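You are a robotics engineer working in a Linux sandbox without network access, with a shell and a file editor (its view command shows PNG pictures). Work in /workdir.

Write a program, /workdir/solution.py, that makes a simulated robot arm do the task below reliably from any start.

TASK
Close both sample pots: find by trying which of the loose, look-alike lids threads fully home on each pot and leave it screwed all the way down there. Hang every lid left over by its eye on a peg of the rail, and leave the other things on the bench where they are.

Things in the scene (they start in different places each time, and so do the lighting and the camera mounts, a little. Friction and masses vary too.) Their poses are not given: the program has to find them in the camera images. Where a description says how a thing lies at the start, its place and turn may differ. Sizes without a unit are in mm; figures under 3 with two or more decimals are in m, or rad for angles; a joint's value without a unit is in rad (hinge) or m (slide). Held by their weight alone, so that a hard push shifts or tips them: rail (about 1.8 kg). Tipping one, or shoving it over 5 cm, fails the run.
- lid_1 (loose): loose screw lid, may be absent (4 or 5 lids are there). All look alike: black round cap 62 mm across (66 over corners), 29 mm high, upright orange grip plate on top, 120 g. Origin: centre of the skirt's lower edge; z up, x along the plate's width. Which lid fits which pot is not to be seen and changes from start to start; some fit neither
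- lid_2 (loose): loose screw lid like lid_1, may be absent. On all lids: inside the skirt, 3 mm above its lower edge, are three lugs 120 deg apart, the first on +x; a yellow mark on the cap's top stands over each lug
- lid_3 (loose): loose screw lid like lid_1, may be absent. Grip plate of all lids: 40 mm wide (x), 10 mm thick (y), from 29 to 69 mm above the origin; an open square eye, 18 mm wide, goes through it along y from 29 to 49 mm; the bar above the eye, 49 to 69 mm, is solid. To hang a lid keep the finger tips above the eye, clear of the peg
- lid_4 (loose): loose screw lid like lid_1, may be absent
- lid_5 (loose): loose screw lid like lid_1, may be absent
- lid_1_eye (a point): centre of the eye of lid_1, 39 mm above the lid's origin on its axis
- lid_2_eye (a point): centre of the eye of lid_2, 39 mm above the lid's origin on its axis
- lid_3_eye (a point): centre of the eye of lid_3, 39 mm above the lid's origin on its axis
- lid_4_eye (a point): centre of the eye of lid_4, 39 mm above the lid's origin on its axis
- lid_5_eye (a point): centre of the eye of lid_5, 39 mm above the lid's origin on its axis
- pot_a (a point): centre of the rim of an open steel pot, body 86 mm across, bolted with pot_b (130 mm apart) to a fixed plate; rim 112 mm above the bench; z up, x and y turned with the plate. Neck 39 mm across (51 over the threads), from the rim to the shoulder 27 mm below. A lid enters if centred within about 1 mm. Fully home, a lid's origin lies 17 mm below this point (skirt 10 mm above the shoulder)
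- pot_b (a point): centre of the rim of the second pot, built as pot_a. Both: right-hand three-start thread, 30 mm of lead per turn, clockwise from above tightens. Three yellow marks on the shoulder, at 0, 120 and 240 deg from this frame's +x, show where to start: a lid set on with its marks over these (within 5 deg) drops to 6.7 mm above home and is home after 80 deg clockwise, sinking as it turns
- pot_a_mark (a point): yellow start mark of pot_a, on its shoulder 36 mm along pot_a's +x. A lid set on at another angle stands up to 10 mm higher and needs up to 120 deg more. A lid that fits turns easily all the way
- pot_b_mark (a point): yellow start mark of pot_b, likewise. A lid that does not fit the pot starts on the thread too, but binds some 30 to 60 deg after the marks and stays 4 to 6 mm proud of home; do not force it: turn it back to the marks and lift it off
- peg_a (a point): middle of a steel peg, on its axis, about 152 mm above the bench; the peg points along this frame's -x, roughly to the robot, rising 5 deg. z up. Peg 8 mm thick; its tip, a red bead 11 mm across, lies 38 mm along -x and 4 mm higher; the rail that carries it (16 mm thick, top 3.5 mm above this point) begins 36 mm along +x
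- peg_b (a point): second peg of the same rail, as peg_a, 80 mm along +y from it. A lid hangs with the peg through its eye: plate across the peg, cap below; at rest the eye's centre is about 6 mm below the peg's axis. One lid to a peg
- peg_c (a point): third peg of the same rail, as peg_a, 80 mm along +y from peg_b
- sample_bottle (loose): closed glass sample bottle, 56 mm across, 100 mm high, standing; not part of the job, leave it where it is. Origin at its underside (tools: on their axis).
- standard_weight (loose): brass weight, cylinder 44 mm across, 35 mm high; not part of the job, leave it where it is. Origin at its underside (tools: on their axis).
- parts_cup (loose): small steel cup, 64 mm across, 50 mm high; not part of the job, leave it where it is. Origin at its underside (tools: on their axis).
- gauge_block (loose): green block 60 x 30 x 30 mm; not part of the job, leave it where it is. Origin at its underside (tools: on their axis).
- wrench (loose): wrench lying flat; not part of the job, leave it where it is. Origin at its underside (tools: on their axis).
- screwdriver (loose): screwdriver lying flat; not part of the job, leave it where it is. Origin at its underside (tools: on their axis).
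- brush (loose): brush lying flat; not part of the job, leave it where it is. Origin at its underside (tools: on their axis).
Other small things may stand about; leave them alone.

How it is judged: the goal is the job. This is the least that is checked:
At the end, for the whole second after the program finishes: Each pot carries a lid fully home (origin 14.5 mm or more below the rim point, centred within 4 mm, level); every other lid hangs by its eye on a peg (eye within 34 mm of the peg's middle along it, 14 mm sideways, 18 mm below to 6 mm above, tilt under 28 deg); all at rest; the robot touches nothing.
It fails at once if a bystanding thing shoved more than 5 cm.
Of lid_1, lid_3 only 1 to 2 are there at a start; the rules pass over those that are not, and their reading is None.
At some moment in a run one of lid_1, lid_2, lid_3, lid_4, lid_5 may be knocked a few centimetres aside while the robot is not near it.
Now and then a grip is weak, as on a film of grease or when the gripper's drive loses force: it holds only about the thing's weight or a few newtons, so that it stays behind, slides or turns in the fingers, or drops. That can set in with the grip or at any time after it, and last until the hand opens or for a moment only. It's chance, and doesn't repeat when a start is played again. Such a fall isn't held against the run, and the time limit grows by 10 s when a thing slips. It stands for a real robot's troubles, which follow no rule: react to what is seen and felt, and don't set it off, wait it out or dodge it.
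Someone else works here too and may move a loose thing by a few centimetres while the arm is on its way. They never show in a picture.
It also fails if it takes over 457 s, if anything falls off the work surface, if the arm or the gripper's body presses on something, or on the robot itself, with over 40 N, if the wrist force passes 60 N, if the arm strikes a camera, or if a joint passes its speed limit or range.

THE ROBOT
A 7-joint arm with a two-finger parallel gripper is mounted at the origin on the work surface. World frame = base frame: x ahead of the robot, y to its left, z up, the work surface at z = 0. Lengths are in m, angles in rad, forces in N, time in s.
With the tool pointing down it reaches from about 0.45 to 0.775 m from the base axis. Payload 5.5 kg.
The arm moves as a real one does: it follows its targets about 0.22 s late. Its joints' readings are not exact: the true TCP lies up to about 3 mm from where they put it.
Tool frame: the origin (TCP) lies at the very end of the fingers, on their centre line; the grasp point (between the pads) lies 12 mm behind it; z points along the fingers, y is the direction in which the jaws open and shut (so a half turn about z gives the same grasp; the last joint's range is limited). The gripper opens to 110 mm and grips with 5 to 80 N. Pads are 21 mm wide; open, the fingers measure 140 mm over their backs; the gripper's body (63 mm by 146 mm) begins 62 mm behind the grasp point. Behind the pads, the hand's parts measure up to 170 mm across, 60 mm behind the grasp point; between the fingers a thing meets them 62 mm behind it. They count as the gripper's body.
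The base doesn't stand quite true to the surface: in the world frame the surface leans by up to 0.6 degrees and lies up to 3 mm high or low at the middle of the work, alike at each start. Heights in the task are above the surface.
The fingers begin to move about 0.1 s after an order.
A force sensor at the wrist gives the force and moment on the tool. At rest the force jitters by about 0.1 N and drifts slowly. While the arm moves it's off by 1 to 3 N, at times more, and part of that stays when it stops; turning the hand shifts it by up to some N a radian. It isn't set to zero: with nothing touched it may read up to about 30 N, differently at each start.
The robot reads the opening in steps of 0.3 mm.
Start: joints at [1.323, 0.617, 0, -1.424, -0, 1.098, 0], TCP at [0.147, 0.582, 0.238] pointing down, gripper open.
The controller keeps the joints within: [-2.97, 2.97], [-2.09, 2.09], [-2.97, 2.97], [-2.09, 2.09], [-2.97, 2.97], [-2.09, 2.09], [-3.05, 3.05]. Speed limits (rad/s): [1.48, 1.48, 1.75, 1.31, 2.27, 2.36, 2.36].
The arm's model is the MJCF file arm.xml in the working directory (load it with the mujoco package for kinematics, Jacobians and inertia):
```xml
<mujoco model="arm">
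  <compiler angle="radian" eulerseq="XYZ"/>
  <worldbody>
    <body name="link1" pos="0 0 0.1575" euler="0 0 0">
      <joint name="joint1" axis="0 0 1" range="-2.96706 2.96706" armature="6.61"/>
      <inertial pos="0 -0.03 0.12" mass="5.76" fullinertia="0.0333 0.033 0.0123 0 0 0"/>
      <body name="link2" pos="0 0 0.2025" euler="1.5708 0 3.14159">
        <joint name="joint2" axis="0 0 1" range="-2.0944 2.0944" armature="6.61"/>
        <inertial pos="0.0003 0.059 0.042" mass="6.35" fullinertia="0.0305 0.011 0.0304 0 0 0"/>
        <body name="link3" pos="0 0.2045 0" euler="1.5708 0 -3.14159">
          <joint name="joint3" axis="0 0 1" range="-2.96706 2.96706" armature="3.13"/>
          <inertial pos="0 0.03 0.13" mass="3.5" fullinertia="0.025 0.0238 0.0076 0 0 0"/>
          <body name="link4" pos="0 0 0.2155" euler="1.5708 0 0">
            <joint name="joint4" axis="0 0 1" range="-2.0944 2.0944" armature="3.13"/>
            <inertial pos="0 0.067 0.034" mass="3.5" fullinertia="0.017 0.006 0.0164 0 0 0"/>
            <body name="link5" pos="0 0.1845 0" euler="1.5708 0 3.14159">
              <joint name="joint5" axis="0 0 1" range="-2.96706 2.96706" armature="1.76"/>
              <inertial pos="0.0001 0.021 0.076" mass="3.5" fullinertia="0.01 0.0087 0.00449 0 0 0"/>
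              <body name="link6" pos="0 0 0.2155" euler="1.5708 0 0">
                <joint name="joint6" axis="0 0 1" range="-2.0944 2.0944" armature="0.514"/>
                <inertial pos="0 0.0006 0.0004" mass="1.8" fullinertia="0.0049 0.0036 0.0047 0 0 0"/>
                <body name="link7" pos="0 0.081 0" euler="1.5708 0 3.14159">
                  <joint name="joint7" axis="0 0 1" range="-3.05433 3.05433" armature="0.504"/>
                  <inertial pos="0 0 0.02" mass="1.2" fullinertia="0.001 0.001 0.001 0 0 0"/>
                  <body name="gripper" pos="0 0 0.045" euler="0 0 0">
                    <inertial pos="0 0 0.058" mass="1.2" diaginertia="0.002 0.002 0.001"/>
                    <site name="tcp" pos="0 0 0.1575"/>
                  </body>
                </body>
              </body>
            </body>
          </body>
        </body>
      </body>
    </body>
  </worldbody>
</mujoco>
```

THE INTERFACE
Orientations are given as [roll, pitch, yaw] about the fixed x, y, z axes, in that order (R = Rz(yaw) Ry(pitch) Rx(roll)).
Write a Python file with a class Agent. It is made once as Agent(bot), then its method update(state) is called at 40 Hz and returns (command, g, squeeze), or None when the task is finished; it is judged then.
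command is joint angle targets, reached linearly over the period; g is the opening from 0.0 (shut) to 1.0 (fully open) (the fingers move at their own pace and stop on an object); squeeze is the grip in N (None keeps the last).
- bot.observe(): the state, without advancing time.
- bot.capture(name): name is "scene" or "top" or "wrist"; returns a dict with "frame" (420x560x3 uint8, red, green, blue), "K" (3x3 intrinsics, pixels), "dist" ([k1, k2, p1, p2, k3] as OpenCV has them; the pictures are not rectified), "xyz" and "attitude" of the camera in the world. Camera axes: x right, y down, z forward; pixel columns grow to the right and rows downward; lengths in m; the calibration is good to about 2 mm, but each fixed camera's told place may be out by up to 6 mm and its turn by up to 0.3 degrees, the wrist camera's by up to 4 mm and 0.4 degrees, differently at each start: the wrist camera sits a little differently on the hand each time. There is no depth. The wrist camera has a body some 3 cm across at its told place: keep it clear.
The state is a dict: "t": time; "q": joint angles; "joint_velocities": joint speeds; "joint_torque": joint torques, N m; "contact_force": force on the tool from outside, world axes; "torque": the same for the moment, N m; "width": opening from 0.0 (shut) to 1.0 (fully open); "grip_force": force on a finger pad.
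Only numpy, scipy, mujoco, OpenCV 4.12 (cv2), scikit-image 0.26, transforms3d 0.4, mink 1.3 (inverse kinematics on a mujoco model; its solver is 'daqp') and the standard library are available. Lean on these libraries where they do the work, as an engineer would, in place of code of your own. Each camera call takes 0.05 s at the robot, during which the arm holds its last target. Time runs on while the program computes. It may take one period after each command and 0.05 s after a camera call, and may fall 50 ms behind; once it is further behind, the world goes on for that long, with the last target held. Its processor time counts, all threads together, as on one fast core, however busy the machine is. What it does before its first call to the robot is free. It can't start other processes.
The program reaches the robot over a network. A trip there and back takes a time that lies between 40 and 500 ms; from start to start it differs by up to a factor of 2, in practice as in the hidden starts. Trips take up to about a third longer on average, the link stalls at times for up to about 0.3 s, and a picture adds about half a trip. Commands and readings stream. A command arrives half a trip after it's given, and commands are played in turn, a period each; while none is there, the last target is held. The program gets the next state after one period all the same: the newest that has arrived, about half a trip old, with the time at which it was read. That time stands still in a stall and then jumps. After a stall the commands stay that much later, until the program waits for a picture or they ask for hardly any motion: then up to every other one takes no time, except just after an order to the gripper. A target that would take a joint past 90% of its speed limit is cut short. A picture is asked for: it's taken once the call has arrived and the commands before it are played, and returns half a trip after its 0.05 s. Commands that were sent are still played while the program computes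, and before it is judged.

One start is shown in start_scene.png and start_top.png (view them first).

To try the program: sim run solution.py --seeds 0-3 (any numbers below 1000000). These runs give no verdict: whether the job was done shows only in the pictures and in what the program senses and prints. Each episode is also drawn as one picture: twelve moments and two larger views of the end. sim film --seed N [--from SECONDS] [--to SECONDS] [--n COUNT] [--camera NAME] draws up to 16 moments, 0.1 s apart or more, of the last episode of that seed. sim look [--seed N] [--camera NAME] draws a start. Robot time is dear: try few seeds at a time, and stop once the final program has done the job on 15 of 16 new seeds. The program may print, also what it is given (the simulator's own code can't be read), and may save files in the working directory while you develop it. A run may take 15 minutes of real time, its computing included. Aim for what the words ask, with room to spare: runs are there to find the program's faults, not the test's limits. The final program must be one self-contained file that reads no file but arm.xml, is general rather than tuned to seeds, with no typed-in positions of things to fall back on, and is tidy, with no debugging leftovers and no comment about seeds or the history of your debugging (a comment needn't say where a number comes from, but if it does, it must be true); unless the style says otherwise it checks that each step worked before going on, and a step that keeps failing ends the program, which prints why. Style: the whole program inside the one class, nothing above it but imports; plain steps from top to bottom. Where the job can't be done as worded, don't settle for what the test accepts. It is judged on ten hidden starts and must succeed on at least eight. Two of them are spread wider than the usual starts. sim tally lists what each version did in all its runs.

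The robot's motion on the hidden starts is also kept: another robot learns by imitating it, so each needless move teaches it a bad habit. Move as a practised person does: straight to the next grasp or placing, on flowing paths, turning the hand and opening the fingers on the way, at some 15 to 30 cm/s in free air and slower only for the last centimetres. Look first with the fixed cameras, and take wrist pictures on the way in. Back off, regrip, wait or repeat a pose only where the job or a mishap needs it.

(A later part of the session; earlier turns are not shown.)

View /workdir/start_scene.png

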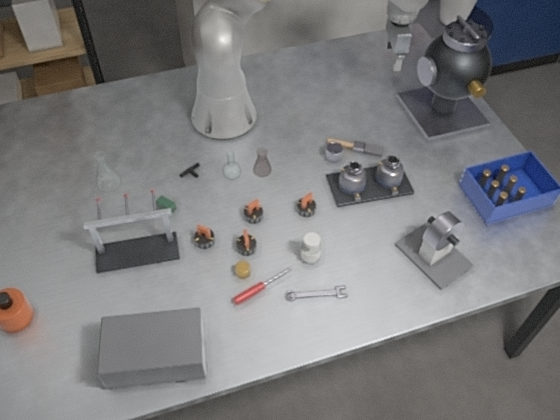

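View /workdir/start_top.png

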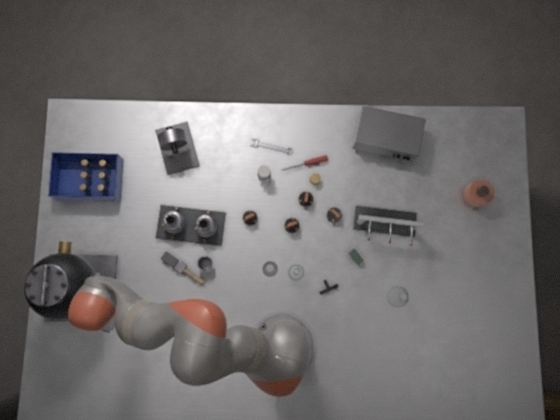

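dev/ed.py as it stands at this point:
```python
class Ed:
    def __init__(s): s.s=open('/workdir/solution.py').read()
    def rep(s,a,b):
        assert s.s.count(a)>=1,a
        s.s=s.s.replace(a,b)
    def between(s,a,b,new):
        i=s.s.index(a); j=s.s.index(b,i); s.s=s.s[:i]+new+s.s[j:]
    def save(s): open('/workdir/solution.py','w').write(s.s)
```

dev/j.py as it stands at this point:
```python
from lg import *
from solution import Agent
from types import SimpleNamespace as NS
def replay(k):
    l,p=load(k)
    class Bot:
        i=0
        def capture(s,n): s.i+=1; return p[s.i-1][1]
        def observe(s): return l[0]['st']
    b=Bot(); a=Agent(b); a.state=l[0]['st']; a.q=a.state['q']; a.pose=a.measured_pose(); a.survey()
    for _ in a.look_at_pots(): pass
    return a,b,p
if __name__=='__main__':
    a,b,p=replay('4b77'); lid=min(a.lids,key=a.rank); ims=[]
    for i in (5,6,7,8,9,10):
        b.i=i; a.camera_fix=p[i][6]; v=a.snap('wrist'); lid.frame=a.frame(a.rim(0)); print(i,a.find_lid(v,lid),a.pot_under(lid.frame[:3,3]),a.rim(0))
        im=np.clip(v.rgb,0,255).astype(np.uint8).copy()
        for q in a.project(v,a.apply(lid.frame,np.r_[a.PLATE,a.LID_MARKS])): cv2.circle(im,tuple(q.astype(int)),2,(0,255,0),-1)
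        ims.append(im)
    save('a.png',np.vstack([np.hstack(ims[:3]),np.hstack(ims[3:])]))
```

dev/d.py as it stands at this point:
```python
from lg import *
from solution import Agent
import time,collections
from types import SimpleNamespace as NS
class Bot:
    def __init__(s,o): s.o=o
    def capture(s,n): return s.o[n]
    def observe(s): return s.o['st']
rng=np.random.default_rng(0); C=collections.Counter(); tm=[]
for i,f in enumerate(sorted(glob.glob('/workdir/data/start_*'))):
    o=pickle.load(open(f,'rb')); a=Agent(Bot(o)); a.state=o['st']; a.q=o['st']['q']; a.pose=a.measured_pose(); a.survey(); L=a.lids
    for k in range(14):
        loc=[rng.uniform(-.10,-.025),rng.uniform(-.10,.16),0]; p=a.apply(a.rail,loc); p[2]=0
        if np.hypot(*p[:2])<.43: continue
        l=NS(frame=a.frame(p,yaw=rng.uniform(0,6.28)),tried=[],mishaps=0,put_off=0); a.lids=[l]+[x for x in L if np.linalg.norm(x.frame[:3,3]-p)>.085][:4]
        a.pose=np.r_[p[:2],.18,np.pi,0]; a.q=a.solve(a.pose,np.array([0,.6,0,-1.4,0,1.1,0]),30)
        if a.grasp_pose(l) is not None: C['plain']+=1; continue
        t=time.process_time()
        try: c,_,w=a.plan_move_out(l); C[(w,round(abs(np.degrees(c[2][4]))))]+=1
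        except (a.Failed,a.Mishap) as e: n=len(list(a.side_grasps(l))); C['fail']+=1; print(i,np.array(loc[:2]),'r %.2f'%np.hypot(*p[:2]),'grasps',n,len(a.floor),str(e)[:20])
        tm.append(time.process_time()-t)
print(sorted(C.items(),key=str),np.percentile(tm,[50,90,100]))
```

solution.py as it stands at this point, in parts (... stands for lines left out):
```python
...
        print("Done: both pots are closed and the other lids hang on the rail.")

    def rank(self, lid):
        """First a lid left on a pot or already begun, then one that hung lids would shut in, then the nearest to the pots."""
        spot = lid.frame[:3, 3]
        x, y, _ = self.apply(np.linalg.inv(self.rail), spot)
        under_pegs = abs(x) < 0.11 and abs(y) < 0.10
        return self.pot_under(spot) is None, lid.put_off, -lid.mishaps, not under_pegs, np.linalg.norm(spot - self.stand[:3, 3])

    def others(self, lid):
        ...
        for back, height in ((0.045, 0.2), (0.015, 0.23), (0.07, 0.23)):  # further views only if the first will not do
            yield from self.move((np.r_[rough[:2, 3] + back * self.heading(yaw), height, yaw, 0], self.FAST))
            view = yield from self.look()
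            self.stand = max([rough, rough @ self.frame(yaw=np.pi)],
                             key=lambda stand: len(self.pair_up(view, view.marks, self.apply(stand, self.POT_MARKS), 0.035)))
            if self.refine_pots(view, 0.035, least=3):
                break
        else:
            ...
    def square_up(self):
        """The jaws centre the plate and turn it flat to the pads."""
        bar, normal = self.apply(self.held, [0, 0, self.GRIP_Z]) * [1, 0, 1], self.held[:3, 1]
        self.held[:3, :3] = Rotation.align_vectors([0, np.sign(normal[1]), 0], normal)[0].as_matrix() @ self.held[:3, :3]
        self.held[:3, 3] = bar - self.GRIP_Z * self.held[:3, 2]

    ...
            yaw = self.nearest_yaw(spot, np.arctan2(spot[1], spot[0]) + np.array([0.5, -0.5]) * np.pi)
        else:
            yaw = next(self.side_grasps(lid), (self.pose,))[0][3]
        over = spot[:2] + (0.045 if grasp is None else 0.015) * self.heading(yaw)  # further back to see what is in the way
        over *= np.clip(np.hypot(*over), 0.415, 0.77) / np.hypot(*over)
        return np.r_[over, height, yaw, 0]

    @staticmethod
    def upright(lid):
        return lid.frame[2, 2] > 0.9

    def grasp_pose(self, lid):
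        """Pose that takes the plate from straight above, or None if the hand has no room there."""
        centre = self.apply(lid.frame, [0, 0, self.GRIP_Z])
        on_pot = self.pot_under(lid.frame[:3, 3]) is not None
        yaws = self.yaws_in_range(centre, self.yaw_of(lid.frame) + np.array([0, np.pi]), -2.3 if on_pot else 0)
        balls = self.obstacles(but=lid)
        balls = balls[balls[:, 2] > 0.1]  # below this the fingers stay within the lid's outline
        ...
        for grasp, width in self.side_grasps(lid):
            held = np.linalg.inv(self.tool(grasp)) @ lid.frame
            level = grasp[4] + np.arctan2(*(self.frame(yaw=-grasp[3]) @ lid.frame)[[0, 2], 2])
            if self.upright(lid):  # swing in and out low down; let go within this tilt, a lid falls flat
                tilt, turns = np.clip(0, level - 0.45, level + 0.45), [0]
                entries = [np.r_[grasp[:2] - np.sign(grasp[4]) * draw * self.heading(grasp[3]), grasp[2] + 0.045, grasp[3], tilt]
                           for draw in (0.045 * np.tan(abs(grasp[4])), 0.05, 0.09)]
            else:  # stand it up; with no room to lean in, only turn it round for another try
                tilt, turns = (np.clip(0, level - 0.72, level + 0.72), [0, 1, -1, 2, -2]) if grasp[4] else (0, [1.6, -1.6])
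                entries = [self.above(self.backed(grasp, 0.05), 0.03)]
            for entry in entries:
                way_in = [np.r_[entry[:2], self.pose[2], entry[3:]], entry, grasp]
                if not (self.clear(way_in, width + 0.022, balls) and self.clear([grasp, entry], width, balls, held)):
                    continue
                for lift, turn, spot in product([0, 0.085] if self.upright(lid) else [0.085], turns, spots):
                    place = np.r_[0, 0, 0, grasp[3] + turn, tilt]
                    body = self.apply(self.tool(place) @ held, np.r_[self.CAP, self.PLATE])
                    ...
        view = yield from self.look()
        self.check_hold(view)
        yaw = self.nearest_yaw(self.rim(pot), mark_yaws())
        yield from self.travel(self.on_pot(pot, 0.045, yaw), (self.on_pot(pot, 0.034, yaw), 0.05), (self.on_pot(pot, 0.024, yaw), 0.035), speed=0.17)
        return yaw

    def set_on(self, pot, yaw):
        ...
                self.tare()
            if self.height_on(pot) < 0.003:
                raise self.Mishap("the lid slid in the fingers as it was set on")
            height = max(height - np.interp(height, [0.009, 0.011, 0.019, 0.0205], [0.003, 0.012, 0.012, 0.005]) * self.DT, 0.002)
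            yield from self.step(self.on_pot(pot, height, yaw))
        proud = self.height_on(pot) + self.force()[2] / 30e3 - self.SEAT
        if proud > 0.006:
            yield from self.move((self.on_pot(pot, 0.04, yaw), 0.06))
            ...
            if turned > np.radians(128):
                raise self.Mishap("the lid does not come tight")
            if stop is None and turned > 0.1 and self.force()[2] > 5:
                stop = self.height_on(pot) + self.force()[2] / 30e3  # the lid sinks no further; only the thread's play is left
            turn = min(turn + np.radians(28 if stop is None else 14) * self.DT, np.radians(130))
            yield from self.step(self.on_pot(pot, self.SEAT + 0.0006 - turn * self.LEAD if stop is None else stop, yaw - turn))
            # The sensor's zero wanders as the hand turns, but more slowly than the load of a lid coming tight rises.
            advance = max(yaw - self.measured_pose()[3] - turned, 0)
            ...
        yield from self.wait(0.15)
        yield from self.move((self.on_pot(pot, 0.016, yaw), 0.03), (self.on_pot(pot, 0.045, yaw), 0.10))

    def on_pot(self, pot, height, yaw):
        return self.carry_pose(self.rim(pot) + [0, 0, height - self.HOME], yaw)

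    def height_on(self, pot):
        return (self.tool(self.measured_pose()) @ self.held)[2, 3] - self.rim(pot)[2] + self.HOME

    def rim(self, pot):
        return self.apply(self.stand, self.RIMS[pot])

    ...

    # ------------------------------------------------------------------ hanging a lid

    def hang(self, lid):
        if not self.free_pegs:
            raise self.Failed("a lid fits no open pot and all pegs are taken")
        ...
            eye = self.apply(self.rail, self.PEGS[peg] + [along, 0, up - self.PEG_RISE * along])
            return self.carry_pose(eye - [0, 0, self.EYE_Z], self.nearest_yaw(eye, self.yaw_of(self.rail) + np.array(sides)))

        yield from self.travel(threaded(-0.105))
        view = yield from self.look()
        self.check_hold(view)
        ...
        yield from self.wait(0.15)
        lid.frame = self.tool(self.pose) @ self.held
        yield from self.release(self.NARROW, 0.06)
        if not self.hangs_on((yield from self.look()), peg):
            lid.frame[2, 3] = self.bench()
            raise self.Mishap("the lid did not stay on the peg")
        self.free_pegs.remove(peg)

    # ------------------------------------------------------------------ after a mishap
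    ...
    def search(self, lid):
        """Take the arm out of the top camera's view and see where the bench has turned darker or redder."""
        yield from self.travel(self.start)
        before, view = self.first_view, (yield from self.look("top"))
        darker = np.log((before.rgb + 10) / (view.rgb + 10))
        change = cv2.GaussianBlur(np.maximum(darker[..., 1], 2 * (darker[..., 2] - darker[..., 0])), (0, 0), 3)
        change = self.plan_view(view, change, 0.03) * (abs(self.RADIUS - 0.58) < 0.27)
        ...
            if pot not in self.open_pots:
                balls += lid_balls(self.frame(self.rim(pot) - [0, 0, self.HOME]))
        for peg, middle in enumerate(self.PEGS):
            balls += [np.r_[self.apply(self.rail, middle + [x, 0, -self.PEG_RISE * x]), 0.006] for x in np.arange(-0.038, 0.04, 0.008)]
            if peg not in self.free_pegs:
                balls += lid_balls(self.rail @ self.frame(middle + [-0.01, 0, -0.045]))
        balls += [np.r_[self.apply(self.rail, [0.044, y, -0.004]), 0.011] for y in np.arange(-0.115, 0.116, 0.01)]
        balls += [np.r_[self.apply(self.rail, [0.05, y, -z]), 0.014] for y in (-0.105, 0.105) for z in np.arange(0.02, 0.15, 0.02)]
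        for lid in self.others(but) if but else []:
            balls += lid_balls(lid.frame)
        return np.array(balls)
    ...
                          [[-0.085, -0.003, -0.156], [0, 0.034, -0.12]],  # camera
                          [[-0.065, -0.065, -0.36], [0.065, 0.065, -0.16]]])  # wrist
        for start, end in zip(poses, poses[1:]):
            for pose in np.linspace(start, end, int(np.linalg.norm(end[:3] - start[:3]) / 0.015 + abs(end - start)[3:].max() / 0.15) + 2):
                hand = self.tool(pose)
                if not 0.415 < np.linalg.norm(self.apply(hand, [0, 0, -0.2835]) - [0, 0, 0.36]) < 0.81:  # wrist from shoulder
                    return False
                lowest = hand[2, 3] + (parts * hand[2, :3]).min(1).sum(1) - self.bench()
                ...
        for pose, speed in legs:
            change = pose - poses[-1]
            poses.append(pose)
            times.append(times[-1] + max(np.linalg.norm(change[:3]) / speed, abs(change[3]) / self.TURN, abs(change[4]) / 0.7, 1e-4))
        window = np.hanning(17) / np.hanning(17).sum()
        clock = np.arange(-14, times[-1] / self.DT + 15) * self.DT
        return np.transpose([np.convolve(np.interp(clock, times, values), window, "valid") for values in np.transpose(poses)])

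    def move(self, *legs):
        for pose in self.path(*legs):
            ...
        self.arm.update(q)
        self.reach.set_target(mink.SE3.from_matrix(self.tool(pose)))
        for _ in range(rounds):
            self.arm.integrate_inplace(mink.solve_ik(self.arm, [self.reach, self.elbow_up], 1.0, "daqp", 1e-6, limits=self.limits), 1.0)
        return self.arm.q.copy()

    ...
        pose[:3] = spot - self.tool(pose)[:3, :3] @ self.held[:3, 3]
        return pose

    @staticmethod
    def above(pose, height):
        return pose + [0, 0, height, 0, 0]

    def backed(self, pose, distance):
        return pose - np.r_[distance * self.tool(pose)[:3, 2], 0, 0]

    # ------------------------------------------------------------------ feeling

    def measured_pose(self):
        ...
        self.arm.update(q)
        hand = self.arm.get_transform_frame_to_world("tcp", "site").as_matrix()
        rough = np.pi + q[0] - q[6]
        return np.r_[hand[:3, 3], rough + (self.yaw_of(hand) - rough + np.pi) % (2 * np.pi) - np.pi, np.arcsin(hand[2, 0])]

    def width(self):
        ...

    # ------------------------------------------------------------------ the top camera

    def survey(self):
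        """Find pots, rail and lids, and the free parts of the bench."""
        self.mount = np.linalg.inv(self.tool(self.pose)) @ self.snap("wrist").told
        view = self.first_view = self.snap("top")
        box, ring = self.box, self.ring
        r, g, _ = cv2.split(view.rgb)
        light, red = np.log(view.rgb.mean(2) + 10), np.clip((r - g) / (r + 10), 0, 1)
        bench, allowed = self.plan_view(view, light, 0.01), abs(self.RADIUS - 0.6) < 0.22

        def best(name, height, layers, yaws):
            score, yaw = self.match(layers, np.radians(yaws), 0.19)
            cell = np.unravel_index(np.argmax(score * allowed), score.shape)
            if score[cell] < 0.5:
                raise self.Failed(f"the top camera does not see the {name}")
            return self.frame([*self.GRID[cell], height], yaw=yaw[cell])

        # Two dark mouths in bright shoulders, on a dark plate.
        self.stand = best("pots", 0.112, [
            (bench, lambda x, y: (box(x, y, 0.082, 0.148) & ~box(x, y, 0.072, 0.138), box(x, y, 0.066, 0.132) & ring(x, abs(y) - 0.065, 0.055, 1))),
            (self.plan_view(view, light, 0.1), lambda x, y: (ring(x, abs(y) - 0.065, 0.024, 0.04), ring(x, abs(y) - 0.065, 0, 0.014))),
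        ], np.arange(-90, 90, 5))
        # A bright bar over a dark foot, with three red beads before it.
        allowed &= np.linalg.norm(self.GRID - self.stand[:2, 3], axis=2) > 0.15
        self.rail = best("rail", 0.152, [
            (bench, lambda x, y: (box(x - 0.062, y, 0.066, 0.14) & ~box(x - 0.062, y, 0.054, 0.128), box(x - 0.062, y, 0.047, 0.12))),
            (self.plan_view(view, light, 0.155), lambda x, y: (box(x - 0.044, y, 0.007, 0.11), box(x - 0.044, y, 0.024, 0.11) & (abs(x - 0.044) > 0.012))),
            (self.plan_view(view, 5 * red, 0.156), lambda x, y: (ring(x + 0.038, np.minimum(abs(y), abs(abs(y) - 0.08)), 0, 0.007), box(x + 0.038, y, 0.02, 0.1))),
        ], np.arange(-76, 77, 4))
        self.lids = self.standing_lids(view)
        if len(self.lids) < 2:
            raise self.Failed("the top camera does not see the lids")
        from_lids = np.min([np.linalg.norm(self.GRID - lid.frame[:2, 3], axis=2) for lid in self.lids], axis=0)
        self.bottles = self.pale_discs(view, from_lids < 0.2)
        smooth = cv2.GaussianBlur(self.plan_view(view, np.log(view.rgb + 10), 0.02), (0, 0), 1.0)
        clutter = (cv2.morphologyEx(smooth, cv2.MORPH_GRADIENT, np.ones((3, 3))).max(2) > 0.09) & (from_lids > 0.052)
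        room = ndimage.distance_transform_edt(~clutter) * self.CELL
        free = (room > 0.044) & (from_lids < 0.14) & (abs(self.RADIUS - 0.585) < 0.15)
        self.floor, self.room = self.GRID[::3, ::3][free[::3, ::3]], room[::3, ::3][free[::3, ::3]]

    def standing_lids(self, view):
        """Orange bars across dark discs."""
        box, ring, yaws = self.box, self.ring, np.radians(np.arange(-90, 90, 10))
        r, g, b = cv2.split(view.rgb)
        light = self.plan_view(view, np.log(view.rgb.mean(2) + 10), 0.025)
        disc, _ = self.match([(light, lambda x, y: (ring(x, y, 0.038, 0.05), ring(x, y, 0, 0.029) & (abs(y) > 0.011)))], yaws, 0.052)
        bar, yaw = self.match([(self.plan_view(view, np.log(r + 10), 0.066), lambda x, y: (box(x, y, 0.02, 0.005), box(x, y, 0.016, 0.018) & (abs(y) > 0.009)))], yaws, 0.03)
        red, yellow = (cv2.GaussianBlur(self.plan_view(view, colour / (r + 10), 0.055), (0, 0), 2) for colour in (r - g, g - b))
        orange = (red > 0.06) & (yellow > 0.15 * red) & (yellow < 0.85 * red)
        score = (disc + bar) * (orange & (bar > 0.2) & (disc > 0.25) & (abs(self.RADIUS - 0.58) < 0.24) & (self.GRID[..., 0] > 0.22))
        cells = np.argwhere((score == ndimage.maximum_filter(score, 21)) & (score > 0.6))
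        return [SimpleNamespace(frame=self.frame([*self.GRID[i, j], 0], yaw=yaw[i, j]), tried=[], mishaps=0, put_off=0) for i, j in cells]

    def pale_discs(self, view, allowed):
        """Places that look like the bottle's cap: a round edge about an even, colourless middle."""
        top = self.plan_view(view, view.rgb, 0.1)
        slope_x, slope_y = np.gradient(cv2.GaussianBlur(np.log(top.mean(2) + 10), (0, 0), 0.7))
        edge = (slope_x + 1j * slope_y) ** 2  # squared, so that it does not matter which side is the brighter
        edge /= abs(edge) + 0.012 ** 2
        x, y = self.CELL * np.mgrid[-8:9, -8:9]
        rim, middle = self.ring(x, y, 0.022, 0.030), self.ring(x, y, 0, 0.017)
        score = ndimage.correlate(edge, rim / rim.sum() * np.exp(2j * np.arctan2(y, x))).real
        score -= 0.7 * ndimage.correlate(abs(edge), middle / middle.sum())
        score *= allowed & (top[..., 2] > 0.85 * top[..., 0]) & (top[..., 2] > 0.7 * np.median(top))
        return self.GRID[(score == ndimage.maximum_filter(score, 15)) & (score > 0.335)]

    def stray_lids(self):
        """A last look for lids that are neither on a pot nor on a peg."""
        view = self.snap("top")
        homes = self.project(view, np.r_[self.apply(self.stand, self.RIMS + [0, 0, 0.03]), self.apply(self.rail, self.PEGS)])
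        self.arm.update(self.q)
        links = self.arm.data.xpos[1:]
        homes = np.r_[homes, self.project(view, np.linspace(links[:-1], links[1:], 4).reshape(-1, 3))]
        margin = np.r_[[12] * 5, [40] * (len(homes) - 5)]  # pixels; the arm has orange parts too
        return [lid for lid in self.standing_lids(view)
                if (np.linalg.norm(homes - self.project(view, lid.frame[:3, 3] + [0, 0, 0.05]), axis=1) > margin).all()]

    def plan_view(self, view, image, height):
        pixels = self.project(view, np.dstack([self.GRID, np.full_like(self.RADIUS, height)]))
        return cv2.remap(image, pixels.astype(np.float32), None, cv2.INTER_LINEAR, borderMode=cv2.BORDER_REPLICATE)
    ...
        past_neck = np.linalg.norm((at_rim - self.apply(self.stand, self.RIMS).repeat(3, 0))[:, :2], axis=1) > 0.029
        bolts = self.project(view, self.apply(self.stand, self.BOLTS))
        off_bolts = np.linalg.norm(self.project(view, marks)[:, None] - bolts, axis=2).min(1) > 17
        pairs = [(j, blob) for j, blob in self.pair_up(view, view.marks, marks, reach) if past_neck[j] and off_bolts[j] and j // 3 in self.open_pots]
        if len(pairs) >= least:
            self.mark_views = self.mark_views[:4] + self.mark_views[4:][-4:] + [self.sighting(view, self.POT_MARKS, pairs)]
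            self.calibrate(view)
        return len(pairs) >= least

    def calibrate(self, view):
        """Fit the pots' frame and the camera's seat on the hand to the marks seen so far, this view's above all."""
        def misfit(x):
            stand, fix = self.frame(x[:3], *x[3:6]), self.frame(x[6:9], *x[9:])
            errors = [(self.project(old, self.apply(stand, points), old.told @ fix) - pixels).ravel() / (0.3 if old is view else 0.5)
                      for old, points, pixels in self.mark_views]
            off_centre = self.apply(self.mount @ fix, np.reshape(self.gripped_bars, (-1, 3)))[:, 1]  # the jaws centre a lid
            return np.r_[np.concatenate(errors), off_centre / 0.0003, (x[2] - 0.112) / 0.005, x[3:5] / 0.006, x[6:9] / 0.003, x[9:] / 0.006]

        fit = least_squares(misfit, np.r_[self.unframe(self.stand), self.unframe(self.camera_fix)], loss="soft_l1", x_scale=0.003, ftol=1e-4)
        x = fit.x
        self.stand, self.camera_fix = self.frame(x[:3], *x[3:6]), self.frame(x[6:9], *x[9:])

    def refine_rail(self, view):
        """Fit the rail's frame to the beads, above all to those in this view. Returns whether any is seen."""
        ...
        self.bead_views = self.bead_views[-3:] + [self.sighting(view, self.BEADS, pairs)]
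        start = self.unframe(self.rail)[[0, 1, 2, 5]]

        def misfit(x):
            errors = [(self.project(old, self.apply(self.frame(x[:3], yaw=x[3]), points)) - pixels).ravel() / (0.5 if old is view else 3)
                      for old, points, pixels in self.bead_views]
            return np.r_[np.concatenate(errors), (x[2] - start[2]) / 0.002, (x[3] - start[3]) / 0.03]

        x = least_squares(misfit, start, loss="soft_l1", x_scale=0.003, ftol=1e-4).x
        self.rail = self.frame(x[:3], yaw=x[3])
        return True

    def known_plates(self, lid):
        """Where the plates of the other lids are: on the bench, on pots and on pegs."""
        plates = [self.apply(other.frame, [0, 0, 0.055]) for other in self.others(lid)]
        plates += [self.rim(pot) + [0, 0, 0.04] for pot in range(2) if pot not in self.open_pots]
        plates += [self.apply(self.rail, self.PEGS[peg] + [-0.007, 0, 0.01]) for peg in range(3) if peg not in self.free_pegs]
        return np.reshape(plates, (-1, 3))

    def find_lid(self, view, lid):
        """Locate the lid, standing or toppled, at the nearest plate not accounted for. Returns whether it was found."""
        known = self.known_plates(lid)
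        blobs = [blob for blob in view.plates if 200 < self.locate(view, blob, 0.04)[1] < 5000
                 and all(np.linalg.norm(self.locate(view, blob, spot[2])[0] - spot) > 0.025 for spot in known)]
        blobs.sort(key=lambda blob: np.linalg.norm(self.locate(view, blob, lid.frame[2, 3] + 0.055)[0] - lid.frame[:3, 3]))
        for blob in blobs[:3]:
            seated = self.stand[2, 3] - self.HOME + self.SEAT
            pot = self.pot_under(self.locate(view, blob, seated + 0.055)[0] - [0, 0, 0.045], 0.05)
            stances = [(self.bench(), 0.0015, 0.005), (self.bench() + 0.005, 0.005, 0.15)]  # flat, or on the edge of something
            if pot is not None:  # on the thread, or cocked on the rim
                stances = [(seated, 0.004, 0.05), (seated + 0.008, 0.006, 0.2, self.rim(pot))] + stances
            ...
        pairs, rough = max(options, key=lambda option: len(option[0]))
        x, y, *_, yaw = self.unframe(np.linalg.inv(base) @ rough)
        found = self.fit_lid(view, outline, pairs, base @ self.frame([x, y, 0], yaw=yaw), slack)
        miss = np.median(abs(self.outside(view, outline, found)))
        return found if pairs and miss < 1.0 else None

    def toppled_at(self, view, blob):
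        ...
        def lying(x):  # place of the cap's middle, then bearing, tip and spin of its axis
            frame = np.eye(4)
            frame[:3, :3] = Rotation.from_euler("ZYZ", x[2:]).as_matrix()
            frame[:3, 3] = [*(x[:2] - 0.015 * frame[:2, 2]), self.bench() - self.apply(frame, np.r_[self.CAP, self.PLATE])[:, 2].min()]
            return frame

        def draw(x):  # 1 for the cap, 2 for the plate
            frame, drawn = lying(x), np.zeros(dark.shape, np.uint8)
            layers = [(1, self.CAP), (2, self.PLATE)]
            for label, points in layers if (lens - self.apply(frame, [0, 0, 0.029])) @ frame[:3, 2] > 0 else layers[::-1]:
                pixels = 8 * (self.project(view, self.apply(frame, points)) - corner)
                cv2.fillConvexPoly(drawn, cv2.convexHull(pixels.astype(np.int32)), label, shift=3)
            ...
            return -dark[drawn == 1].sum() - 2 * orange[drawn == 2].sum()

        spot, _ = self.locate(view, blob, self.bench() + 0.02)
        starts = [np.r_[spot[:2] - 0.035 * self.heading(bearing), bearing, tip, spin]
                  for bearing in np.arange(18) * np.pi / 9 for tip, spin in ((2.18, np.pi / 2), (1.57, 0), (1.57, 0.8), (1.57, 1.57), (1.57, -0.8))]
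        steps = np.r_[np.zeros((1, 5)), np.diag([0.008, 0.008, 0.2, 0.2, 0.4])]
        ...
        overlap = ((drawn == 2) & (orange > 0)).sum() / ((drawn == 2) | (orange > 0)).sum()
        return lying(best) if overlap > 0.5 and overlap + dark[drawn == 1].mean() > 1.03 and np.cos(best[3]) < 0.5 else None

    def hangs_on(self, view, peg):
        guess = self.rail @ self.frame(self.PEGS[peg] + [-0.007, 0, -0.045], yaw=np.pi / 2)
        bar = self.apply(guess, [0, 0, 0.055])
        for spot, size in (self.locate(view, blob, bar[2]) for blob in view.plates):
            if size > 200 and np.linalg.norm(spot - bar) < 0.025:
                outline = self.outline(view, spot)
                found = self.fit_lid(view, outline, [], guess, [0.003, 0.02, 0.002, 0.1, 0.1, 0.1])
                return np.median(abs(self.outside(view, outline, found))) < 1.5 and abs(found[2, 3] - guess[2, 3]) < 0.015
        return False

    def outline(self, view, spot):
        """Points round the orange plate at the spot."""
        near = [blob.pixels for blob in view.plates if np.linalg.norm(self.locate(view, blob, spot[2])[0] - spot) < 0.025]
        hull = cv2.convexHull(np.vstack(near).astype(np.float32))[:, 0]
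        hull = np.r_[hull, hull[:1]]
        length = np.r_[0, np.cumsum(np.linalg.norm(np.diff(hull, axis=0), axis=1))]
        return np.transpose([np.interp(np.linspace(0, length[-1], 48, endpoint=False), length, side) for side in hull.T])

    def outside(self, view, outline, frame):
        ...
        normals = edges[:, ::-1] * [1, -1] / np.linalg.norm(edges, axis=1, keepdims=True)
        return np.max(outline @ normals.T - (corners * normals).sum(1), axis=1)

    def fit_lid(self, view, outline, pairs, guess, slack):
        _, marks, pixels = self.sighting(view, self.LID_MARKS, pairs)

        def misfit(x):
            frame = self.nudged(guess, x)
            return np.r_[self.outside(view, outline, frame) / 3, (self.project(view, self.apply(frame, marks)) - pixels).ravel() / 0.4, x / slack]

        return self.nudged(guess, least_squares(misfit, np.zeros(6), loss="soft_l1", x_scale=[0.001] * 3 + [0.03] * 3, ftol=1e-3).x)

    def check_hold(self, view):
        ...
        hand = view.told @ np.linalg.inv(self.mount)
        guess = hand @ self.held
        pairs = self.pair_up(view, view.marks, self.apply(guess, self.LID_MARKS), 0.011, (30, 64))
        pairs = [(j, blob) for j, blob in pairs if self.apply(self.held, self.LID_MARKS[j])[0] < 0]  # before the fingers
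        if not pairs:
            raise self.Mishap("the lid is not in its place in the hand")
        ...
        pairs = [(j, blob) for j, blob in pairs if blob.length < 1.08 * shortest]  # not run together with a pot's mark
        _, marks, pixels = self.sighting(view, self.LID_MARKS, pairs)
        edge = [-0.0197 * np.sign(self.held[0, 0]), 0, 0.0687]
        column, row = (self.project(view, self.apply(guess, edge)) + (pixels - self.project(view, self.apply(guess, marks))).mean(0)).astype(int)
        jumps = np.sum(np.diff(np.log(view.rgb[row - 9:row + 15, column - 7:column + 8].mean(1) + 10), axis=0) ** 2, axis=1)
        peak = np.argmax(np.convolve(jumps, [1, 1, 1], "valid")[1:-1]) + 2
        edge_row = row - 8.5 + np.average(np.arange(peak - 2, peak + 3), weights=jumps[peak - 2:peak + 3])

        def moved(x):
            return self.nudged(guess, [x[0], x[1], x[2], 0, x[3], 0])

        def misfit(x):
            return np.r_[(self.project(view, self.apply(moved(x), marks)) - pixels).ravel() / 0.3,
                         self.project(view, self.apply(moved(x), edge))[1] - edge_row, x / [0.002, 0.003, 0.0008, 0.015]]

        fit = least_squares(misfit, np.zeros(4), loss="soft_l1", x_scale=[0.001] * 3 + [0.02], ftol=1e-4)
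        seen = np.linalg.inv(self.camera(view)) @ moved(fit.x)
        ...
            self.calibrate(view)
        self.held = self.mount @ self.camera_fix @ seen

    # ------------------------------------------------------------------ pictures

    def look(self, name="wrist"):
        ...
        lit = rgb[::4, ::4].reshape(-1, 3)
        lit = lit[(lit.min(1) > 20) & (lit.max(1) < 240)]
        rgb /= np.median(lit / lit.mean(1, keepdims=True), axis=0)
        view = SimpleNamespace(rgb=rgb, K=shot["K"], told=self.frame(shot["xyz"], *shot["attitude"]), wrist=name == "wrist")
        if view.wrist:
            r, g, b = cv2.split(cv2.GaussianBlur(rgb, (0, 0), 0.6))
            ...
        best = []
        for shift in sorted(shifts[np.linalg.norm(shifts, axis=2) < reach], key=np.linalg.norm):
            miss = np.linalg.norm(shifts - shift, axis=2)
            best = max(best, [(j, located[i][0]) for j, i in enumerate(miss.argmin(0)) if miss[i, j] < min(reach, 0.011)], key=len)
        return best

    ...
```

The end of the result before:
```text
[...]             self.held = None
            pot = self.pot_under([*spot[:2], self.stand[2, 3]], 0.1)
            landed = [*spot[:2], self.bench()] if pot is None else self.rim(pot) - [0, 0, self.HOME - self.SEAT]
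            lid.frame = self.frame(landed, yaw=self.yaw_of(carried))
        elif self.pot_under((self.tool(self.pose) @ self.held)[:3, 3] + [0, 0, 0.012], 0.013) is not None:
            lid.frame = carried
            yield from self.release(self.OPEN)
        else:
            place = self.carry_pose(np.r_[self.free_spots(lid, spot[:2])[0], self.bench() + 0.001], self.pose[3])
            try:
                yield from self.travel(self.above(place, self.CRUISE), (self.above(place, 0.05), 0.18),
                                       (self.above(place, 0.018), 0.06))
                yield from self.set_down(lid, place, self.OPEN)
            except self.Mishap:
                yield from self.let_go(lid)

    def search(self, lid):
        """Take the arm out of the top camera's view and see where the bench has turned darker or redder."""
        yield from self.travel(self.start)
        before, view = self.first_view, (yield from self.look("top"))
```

```bash
cd /workdir/dev && cp ../solution.py pre_tidy.py && cat > e13.py <<'E'
from ed import Ed
e=Ed()
R=e.rep
R('''"""First a lid left on a pot or already begun, then one that hung lids would shut in, then the nearest to the pots."""''',
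  '''"""First a lid on a pot or already begun, then one that hung lids would shut in, then the nearest."""''')
R("        return self.pot_under(spot) is None, lid.put_off, -lid.mishaps, not under_pegs, np.linalg.norm(spot - self.stand[:3, 3])",
  "        from_pots = np.linalg.norm(spot - self.stand[:3, 3])\n        return self.pot_under(spot) is None, lid.put_off, -lid.mishaps, not under_pegs, from_pots")
e.between("            self.stand = max([rough","            if self.refine_pots(view, 0.035","""            stands = [rough, rough @ self.frame(yaw=np.pi)]
            seen = [len(self.pair_up(view, view.marks, self.apply(stand, self.POT_MARKS), 0.035)) for stand in stands]
            self.stand = stands[np.argmax(seen)]
""")
R("        self.held[:3, :3] = Rotation.align_vectors([0, np.sign(normal[1]), 0], normal)[0].as_matrix() @ self.held[:3, :3]",
  "        turn, _ = Rotation.align_vectors([0, np.sign(normal[1]), 0], normal)\n        self.held[:3, :3] = turn.as_matrix() @ self.held[:3, :3]")
R("        over = spot[:2] + (0.045 if grasp is None else 0.015) * self.heading(yaw)  # further back to see what is in the way",
  "        back = 0.045 if grasp is None else 0.015  # further back to see what is in the way\n        over = spot[:2] + back * self.heading(yaw)")
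e.between("            if self.upright(lid):  # swing in","            for entry in entries:","""            if self.upright(lid):  # swing in and out low down; let go within this tilt, a lid falls flat
                tilt, turns = np.clip(0, level - 0.45, level + 0.45), [0]
                outward = -np.sign(grasp[4]) * self.heading(grasp[3])
                entries = [np.r_[grasp[:2] + draw * outward, grasp[2] + 0.045, grasp[3], tilt]
                           for draw in (0.045 * np.tan(abs(grasp[4])), 0.05, 0.09)]
            else:
                entries = [self.above(self.backed(grasp, 0.05), 0.03)]
                if grasp[4]:  # stand it up
                    tilt, turns = np.clip(0, level - 0.72, level + 0.72), [0, 1, -1, 2, -2]
                else:  # no room to lean in: only turn it round for another try
                    tilt, turns = 0, [1.6, -1.6]
""")
R("(self.on_pot(pot, 0.034, yaw), 0.05), (self.on_pot(pot, 0.024","(self.on_pot(pot, 0.034, yaw), 0.05),\n                               (self.on_pot(pot, 0.024")
R("            height = max(height - np.interp(height, [0.009, 0.011, 0.019, 0.0205], [0.003, 0.012, 0.012, 0.005]) * self.DT, 0.002)",
  "            speed = np.interp(height, [0.009, 0.011, 0.019, 0.0205], [0.003, 0.012, 0.012, 0.005])\n            height = max(height - speed * self.DT, 0.002)")
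R("proud = self.height_on(pot) + self.force()[2] / 30e3 - self.SEAT","proud = self.touch_height(pot) - self.SEAT")
R("stop = self.height_on(pot) + self.force()[2] / 30e3  #","stop = self.touch_height(pot)  #")
R("    def rim(self, pot):",'''    def touch_height(self, pot):
        """Height at which the lid began to press, allowing for the give of the grip."""
        return self.height_on(pot) + self.force()[2] / 30e3

    def rim(self, pot):''')
R("    def on_pot(self, pot, height, yaw):\n",'    def on_pot(self, pot, height, yaw):\n        """Pose that holds the lid centred on the pot, at a height above home."""\n')
R("            yield from self.step(self.on_pot(pot, self.SEAT + 0.0006 - turn * self.LEAD if stop is None else stop, yaw - turn))",
  "            height = self.SEAT + 0.0006 - turn * self.LEAD if stop is None else stop\n            yield from self.step(self.on_pot(pot, height, yaw - turn))")
e.between("    def hang(self, lid):","        yield from self.travel(threaded(-0.105))",'''    def choose_peg(self, lid):
        """The free peg furthest from the lids still to be picked up; for the last lid, the nearest."""
        if not self.free_pegs:
            raise self.Failed("a lid fits no open pot and all pegs are taken")
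        pegs = self.apply(self.rail, self.PEGS)
        waiting = np.array([other.frame[:3, 3] for other in self.others(lid)])
        if len(waiting):
            return max(self.free_pegs, key=lambda peg: np.linalg.norm(waiting - pegs[peg], axis=1).min())
        return min(self.free_pegs, key=lambda peg: np.linalg.norm(pegs[peg] - self.pose[:3]))

    def hang(self, lid):
        """Thread the lid's eye over a peg, lower it, let go and see that it stays."""
        peg = self.choose_peg(lid)
        first_on_end = peg != 1 and len(self.free_pegs) == 3  # then turn the camera towards the other pegs
        sides = np.pi / 2 * np.array([peg - 1] if first_on_end else [1, -1])

        def threaded(along, up=0.0008):
            """Pose with the eye at a place along the peg."""
            eye = self.apply(self.rail, self.PEGS[peg] + [along, 0, up - self.PEG_RISE * along])
            return self.carry_pose(eye - [0, 0, self.EYE_Z], self.nearest_yaw(eye, self.yaw_of(self.rail) + sides))

''')
R("        if not self.hangs_on((yield from self.look()), peg):\n            lid.frame[2, 3] = self.bench()\n            raise self.Mishap(\"the lid did not stay on the peg\")\n        self.free_pegs.remove(peg)",
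  """        for _ in range(2):
            view = yield from self.look()
            if self.hangs_on(view, peg):
                self.free_pegs.remove(peg)
                return
        lid.frame[2, 3] = self.bench()
        raise self.Mishap("the lid did not stay on the peg")""")
R('''        before, view = self.first_view, (yield from self.look("top"))
        darker = np.log((before.rgb + 10)''','''        view = yield from self.look("top")
        darker = np.log((self.first_view.rgb + 10)''')
R("            balls += [np.r_[self.apply(self.rail, middle + [x, 0, -self.PEG_RISE * x]), 0.006] for x in np.arange(-0.038, 0.04, 0.008)]",
  "            balls += [np.r_[self.apply(self.rail, middle + [x, 0, -self.PEG_RISE * x]), 0.006]\n                      for x in np.arange(-0.038, 0.04, 0.008)]")
R("0.014] for y in (-0.105, 0.105) for z","0.014]\n                  for y in (-0.105, 0.105) for z")
R("            for pose in np.linspace(start, end, int(np.linalg.norm(end[:3] - start[:3]) / 0.015 + abs(end - start)[3:].max() / 0.15) + 2):",
  "            count = int(np.linalg.norm(end[:3] - start[:3]) / 0.015 + abs(end - start)[3:].max() / 0.15) + 2\n            for pose in np.linspace(start, end, count):")
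R("                if not 0.415 < np.linalg.norm(self.apply(hand, [0, 0, -0.2835]) - [0, 0, 0.36]) < 0.81:  # wrist from shoulder",
  "                shoulder_to_wrist = np.linalg.norm(self.apply(hand, [0, 0, -0.2835]) - [0, 0, 0.36])\n                if not 0.415 < shoulder_to_wrist < 0.81:")
R("            times.append(times[-1] + max(np.linalg.norm(change[:3]) / speed, abs(change[3]) / self.TURN, abs(change[4]) / 0.7, 1e-4))",
  "            duration = max(np.linalg.norm(change[:3]) / speed, abs(change[3]) / self.TURN, abs(change[4]) / 0.7, 1e-4)\n            times.append(times[-1] + duration)")
R('''"valid") for values in np.transpose(poses)])''','''"valid")\n                             for values in np.transpose(poses)])''')
R('''            self.arm.integrate_inplace(mink.solve_ik(self.arm, [self.reach, self.elbow_up], 1.0, "daqp", 1e-6, limits=self.limits), 1.0)''',
  '''            velocity = mink.solve_ik(self.arm, [self.reach, self.elbow_up], 1.0, "daqp", 1e-6, limits=self.limits)\n            self.arm.integrate_inplace(velocity, 1.0)''')
R("        return np.r_[hand[:3, 3], rough + (self.yaw_of(hand) - rough + np.pi) % (2 * np.pi) - np.pi, np.arcsin(hand[2, 0])]",
  "        yaw = rough + (self.yaw_of(hand) - rough + np.pi) % (2 * np.pi) - np.pi\n        return np.r_[hand[:3, 3], yaw, np.arcsin(hand[2, 0])]")
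e.between("    def survey(self):","    def pale_discs",'''    def survey(self):
        """Find pots, rail, lids and bottle, and the free parts of the bench."""
        self.mount = np.linalg.inv(self.tool(self.pose)) @ self.snap("wrist").told
        view = self.first_view = self.snap("top")
        self.stand, self.rail = self.fixtures(view)
        self.lids = self.standing_lids(view)
        if len(self.lids) < 2:
            raise self.Failed("the top camera does not see the lids")
        from_lids = np.min([np.linalg.norm(self.GRID - lid.frame[:2, 3], axis=2) for lid in self.lids], axis=0)
        self.bottles = self.pale_discs(view, from_lids < 0.2)
        smooth = cv2.GaussianBlur(self.plan_view(view, np.log(view.rgb + 10), 0.02), (0, 0), 1.0)
        clutter = (cv2.morphologyEx(smooth, cv2.MORPH_GRADIENT, np.ones((3, 3))).max(2) > 0.09) & (from_lids > 0.052)
        room = ndimage.distance_transform_edt(~clutter) * self.CELL
        free = ((room > 0.044) & (from_lids < 0.14) & (abs(self.RADIUS - 0.585) < 0.15))[::3, ::3]
        self.floor, self.room = self.GRID[::3, ::3][free], room[::3, ::3][free]

    def fixtures(self, view):
        """Frames of the pots' stand and of the rail."""
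        box, ring = self.box, self.ring
        r, g, _ = cv2.split(view.rgb)
        light, red = np.log(view.rgb.mean(2) + 10), np.clip((r - g) / (r + 10), 0, 1)
        bench, allowed = self.plan_view(view, light, 0.01), abs(self.RADIUS - 0.6) < 0.22

        def dark_plate(x, y):
            return (box(x, y, 0.082, 0.148) & ~box(x, y, 0.072, 0.138),
                    box(x, y, 0.066, 0.132) & ring(x, abs(y) - 0.065, 0.055, 1))

        def dark_mouths(x, y):
            return ring(x, abs(y) - 0.065, 0.024, 0.04), ring(x, abs(y) - 0.065, 0, 0.014)

        def dark_foot(x, y):
            return box(x - 0.062, y, 0.066, 0.14) & ~box(x - 0.062, y, 0.054, 0.128), box(x - 0.062, y, 0.047, 0.12)

        def bright_bar(x, y):
            return box(x - 0.044, y, 0.007, 0.11), box(x - 0.044, y, 0.024, 0.11) & (abs(x - 0.044) > 0.012)

        def red_beads(x, y):
            return ring(x + 0.038, np.minimum(abs(y), abs(abs(y) - 0.08)), 0, 0.007), box(x + 0.038, y, 0.02, 0.1)

        def best(name, height, yaws, *layers):
            score, yaw = self.match(layers, np.radians(yaws), 0.19)
            cell = np.unravel_index(np.argmax(score * allowed), score.shape)
            if score[cell] < 0.5:
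                raise self.Failed(f"the top camera does not see the {name}")
            return self.frame([*self.GRID[cell], height], yaw=yaw[cell])

        stand = best("pots", 0.112, np.arange(-90, 90, 5), (bench, dark_plate),
                     (self.plan_view(view, light, 0.1), dark_mouths))
        allowed &= np.linalg.norm(self.GRID - stand[:2, 3], axis=2) > 0.15
        rail = best("rail", 0.152, np.arange(-76, 77, 4), (bench, dark_foot),
                    (self.plan_view(view, light, 0.155), bright_bar), (self.plan_view(view, 5 * red, 0.156), red_beads))
        return stand, rail

    def standing_lids(self, view):
        """Orange bars across dark discs."""
        def dark_cap(x, y):
            return self.ring(x, y, 0.038, 0.05), self.ring(x, y, 0, 0.029) & (abs(y) > 0.011)

        def bright_plate(x, y):
            return self.box(x, y, 0.02, 0.005), self.box(x, y, 0.016, 0.018) & (abs(y) > 0.009)

        r, g, b = cv2.split(view.rgb)
        yaws = np.radians(np.arange(-90, 90, 10))
        disc, _ = self.match([(self.plan_view(view, np.log(view.rgb.mean(2) + 10), 0.025), dark_cap)], yaws, 0.052)
        bar, yaw = self.match([(self.plan_view(view, np.log(r + 10), 0.066), bright_plate)], yaws, 0.03)
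        red, yellow = (cv2.GaussianBlur(self.plan_view(view, colour / (r + 10), 0.055), (0, 0), 2)
                       for colour in (r - g, g - b))
        orange = (red > 0.06) & (yellow > 0.15 * red) & (yellow < 0.85 * red)
        in_reach = (abs(self.RADIUS - 0.58) < 0.24) & (self.GRID[..., 0] > 0.22)
        score = (disc + bar) * (orange & in_reach & (bar > 0.2) & (disc > 0.25))
        return [SimpleNamespace(frame=self.frame([*self.GRID[i, j], 0], yaw=yaw[i, j]), tried=[], mishaps=0, put_off=0)
                for i, j in np.argwhere((score == ndimage.maximum_filter(score, 21)) & (score > 0.6))]

''')
e.between("        homes = self.project(view, np.r_[self.apply(self.stand","    def plan_view",'''        homes = np.r_[self.apply(self.stand, self.RIMS + [0, 0, 0.03]), self.apply(self.rail, self.PEGS)]
        self.arm.update(self.q)
        joints = self.arm.data.xpos[1:]
        arm = np.linspace(joints[:-1], joints[1:], 4).reshape(-1, 3)  # it has orange parts too
        pixels, margins = self.project(view, np.r_[homes, arm]), np.repeat([12, 40], [len(homes), len(arm)])

        def apart(lid):
            return np.linalg.norm(pixels - self.project(view, lid.frame[:3, 3] + [0, 0, 0.05]), axis=1)

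        return [lid for lid in self.standing_lids(view) if (apart(lid) > margins).all()]

''')
R("self.pair_up(view, view.marks, marks, reach) if past_neck","self.pair_up(view, view.marks, marks, reach)\n                 if past_neck")
R("            self.mark_views = self.mark_views[:4] + self.mark_views[4:][-4:] + [self.sighting(view, self.POT_MARKS, pairs)]",
  "            del self.mark_views[4:-4]\n            self.mark_views.append(self.sighting(view, self.POT_MARKS, pairs))")
e.between("        def misfit(x):\n            stand, fix","        self.stand, self.camera_fix = self.frame(x[:3]","""        def misfit(x):
            stand, fix = self.frame(x[:3], *x[3:6]), self.frame(x[6:9], *x[9:])
            errors = [(self.project(old, self.apply(stand, points), old.told @ fix) - pixels).ravel()
                      / (0.3 if old is view else 0.5) for old, points, pixels in self.mark_views]
            off_centre = self.apply(self.mount @ fix, np.reshape(self.gripped_bars, (-1, 3)))[:, 1]  # jaws centre a lid
            priors = np.r_[(x[2] - 0.112) / 0.005, x[3:5] / 0.006, x[6:9] / 0.003, x[9:] / 0.006]
            return np.r_[np.concatenate(errors), off_centre / 0.0003, priors]

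        start = np.r_[self.unframe(self.stand), self.unframe(self.camera_fix)]
        x = least_squares(misfit, start, loss="soft_l1", x_scale=0.003, ftol=1e-4).x
""")
R(""".ravel() / (0.5 if old is view else 3)
                      for old,""",""".ravel()
                      / (0.5 if old is view else 3) for old,""")
R("[-0.007, 0, 0.01]) for peg in range(3) if","[-0.007, 0, 0.01])\n                   for peg in range(3) if")
R("        blobs.sort(key=lambda blob: np.linalg.norm(self.locate(view, blob, lid.frame[2, 3] + 0.055)[0] - lid.frame[:3, 3]))",
  "        expected = lid.frame[:3, 3] + [0, 0, 0.055]\n        blobs.sort(key=lambda blob: np.linalg.norm(self.locate(view, blob, expected[2])[0] - expected))")
R("  # flat, or on the edge of something","  # flat, or on an edge")
R("            frame[:3, 3] = [*(x[:2] - 0.015 * frame[:2, 2]), self.bench() - self.apply(frame, np.r_[self.CAP, self.PLATE])[:, 2].min()]",
  "            lowest = self.apply(frame, np.r_[self.CAP, self.PLATE])[:, 2].min()\n            frame[:3, 3] = *(x[:2] - 0.015 * frame[:2, 2]), self.bench() - lowest")
R("            for label, points in layers if (lens - self.apply(frame, [0, 0, 0.029])) @ frame[:3, 2] > 0 else layers[::-1]:",
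  "            plate_in_front = (lens - self.apply(frame, [0, 0, 0.029])) @ frame[:3, 2] > 0\n            for label, points in layers if plate_in_front else layers[::-1]:")
e.between("        starts = [np.r_[spot[:2] - 0.035","    def hangs_on",'''        rests = (2.18, np.pi / 2), (1.57, 0), (1.57, 0.8), (1.57, 1.57), (1.57, -0.8)
        starts = [np.r_[spot[:2] - 0.035 * self.heading(bearing), bearing, rest]
                  for bearing in np.arange(18) * np.pi / 9 for rest in rests]
        steps = np.r_[np.zeros((1, 5)), np.diag([0.008, 0.008, 0.2, 0.2, 0.4])]
        fits = [minimize(cost, start, method="Nelder-Mead", options={"initial_simplex": start + steps, "maxfev": 160})
                for start in sorted(starts, key=cost)[:4]]
        best = min(fits, key=lambda fit: fit.fun).x
        drawn = draw(best)
        overlap = ((drawn == 2) & (orange > 0)).sum() / ((drawn == 2) | (orange > 0)).sum()
        convincing = overlap > 0.5 and overlap + dark[drawn == 1].mean() > 1.03
        return lying(best) if convincing and np.cos(best[3]) < 0.5 else None

''')
R("                return np.median(abs(self.outside(view, outline, found))) < 1.5 and abs(found[2, 3] - guess[2, 3]) < 0.015",
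  "                miss = np.median(abs(self.outside(view, outline, found)))\n                return miss < 1.5 and abs(found[2, 3] - guess[2, 3]) < 0.015")
R("for blob in view.plates if np.linalg.norm(self.locate(view, blob, spot[2])[0] - spot) < 0.025]","for blob in view.plates\n                if np.linalg.norm(self.locate(view, blob, spot[2])[0] - spot) < 0.025]")
R("        return np.transpose([np.interp(np.linspace(0, length[-1], 48, endpoint=False), length, side) for side in hull.T])",
  "        along = np.linspace(0, length[-1], 48, endpoint=False)\n        return np.transpose([np.interp(along, length, side) for side in hull.T])")
R("            return np.r_[self.outside(view, outline, frame) / 3, (self.project(view, self.apply(frame, marks)) - pixels).ravel() / 0.4, x / slack]",
  "            errors = self.project(view, self.apply(frame, marks)) - pixels\n            return np.r_[self.outside(view, outline, frame) / 3, errors.ravel() / 0.4, x / slack]")
R('''        return self.nudged(guess, least_squares(misfit, np.zeros(6), loss="soft_l1", x_scale=[0.001] * 3 + [0.03] * 3, ftol=1e-3).x)''',
  '''        fit = least_squares(misfit, np.zeros(6), loss="soft_l1", x_scale=[0.001] * 3 + [0.03] * 3, ftol=1e-3)\n        return self.nudged(guess, fit.x)''')
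R("    def fit_lid(self, view, outline, pairs, guess, slack):\n",'    def fit_lid(self, view, outline, pairs, guess, slack):\n        """The lid\'s frame that best explains the plate\'s outline and the paired marks, near the guess."""\n')
R("[0] < 0]  # before the fingers","[0] < 0]  # camera side")
e.between("        column, row = (self.project","        def moved(x):","""        shift = (pixels - self.project(view, self.apply(guess, marks))).mean(0)
        edge_row = self.edge_near(view, *(self.project(view, self.apply(guess, edge)) + shift).astype(int))

""")
R("[1] - edge_row, x / [0.002","[1] - edge_row,\n                         x / [0.002")
R("    # ------------------------------------------------------------------ pictures",'''    @staticmethod
    def edge_near(view, column, row):
        """Sub-pixel row of the strongest level edge near a pixel."""
        strip = np.log(view.rgb[row - 9:row + 15, column - 7:column + 8].mean(1) + 10)
        jumps = np.sum(np.diff(strip, axis=0) ** 2, axis=1)
        peak = np.argmax(np.convolve(jumps, [1, 1, 1], "valid")[1:-1]) + 2
        return row - 8.5 + np.average(np.arange(peak - 2, peak + 3), weights=jumps[peak - 2:peak + 3])

    # ------------------------------------------------------------------ pictures''')
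R('''        view = SimpleNamespace(rgb=rgb, K=shot["K"], told=self.frame(shot["xyz"], *shot["attitude"]), wrist=name == "wrist")''',
  '''        told = self.frame(shot["xyz"], *shot["attitude"])\n        view = SimpleNamespace(rgb=rgb, K=shot["K"], told=told, wrist=name == "wrist")''')
R("            best = max(best, [(j, located[i][0]) for j, i in enumerate(miss.argmin(0)) if miss[i, j] < min(reach, 0.011)], key=len)",
  "            pairs = [(j, located[i][0]) for j, i in enumerate(miss.argmin(0)) if miss[i, j] < min(reach, 0.011)]\n            best = max(best, pairs, key=len)")
e.save()
E
python e13.py; cd ..; awk 'length>120{print NR": "$0}' solution.py; python -m pyflakes solution.py 2>&1 | head -3; wc -l solution.py; cd dev; python j.py; python d.py | tail -1; cd ..; sim run solution.py --seeds 100-103
```

```text
1149 solution.py
5 True None [0.5182 0.256  0.1114]
6 True 0 [0.5182 0.256  0.1114]
7 False 0 [0.5182 0.256  0.1114]
8 True 0 [0.5182 0.256  0.1114]
9 False 0 [0.5182 0.256  0.1114]
10 True 0 [0.5182 0.256  0.1114]
[('fail', 31), ('plain', 46), ((0.01, 10), 26), ((0.01, 20), 22), ((0.01, 30), 19), ((0.01, 40), 21), ((0.01, 50), 5), ((0.04, 0), 19), ((0.04, 10), 22), ((0.04, 20), 31), ((0.04, 30), 19), ((0.04, 40), 22), ((0.04, 50), 9), ((0.064, 0), 1), ((0.064, 14), 11), ((0.064, 21), 11), ((0.064, 28), 11), ((0.064, 35), 7), ((0.064, 7), 1)] [0.0311 0.1777 4.3031]
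seed 100: ran (115.82 s, 0.9 s of it while the program computed)
  peaks (forces smoothed over 0.04 s; joint_speed as a share of its limit): {'wrist_N': 18.74, 'joint_speed': 0.71}; upsets: ['lid_5 knocked at 8.7 s']
  printed:
    Done: both pots are closed and the other lids hang on the rail.
seed 101: ran (124.32 s, 0.93 s of it while the program computed)
  peaks (forces smoothed over 0.04 s; joint_speed as a share of its limit): {'wrist_N': 29.95, 'joint_speed': 0.79}; upsets: ['lid_2 knocked at 32.5 s']
  printed:
    Done: both pots are closed and the other lids hang on the rail.
seed 102: ran (118.47 s, 0.97 s of it while the program computed)
  peaks (forces smoothed over 0.04 s; joint_speed as a share of its limit): {'wrist_N': 29.01, 'joint_speed': 0.67}; upsets: ['lid_1 was moved 26 mm at 6.1 s', 'lid_3 knocked at 11.6 s']
  printed:
    Done: both pots are closed and the other lids hang on the rail.
seed 103: ran (122.64 s, 0.96 s of it while the program computed)
  peaks (forces smoothed over 0.04 s; joint_speed as a share of its limit): {'wrist_N': 31.62, 'joint_speed': 0.72}; upsets: ['lid_1 was moved 18 mm at 6.4 s', 'lid_4 knocked at 25.0 s']
  printed:
    9 s: the lid slipped out of the fingers
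    38 s: the lid slid in the fingers as it was set on
    Done: both pots are closed and the other lids hang on the rail.
seed 100 drawn, picture: /workdir/pics/film_71_100.png
seed 101 drawn, picture: /workdir/pics/film_71_101.png
seed 102 drawn, picture: /workdir/pics/film_71_102.png
seed 103 drawn, picture: /workdir/pics/film_71_103.png
4 run
```

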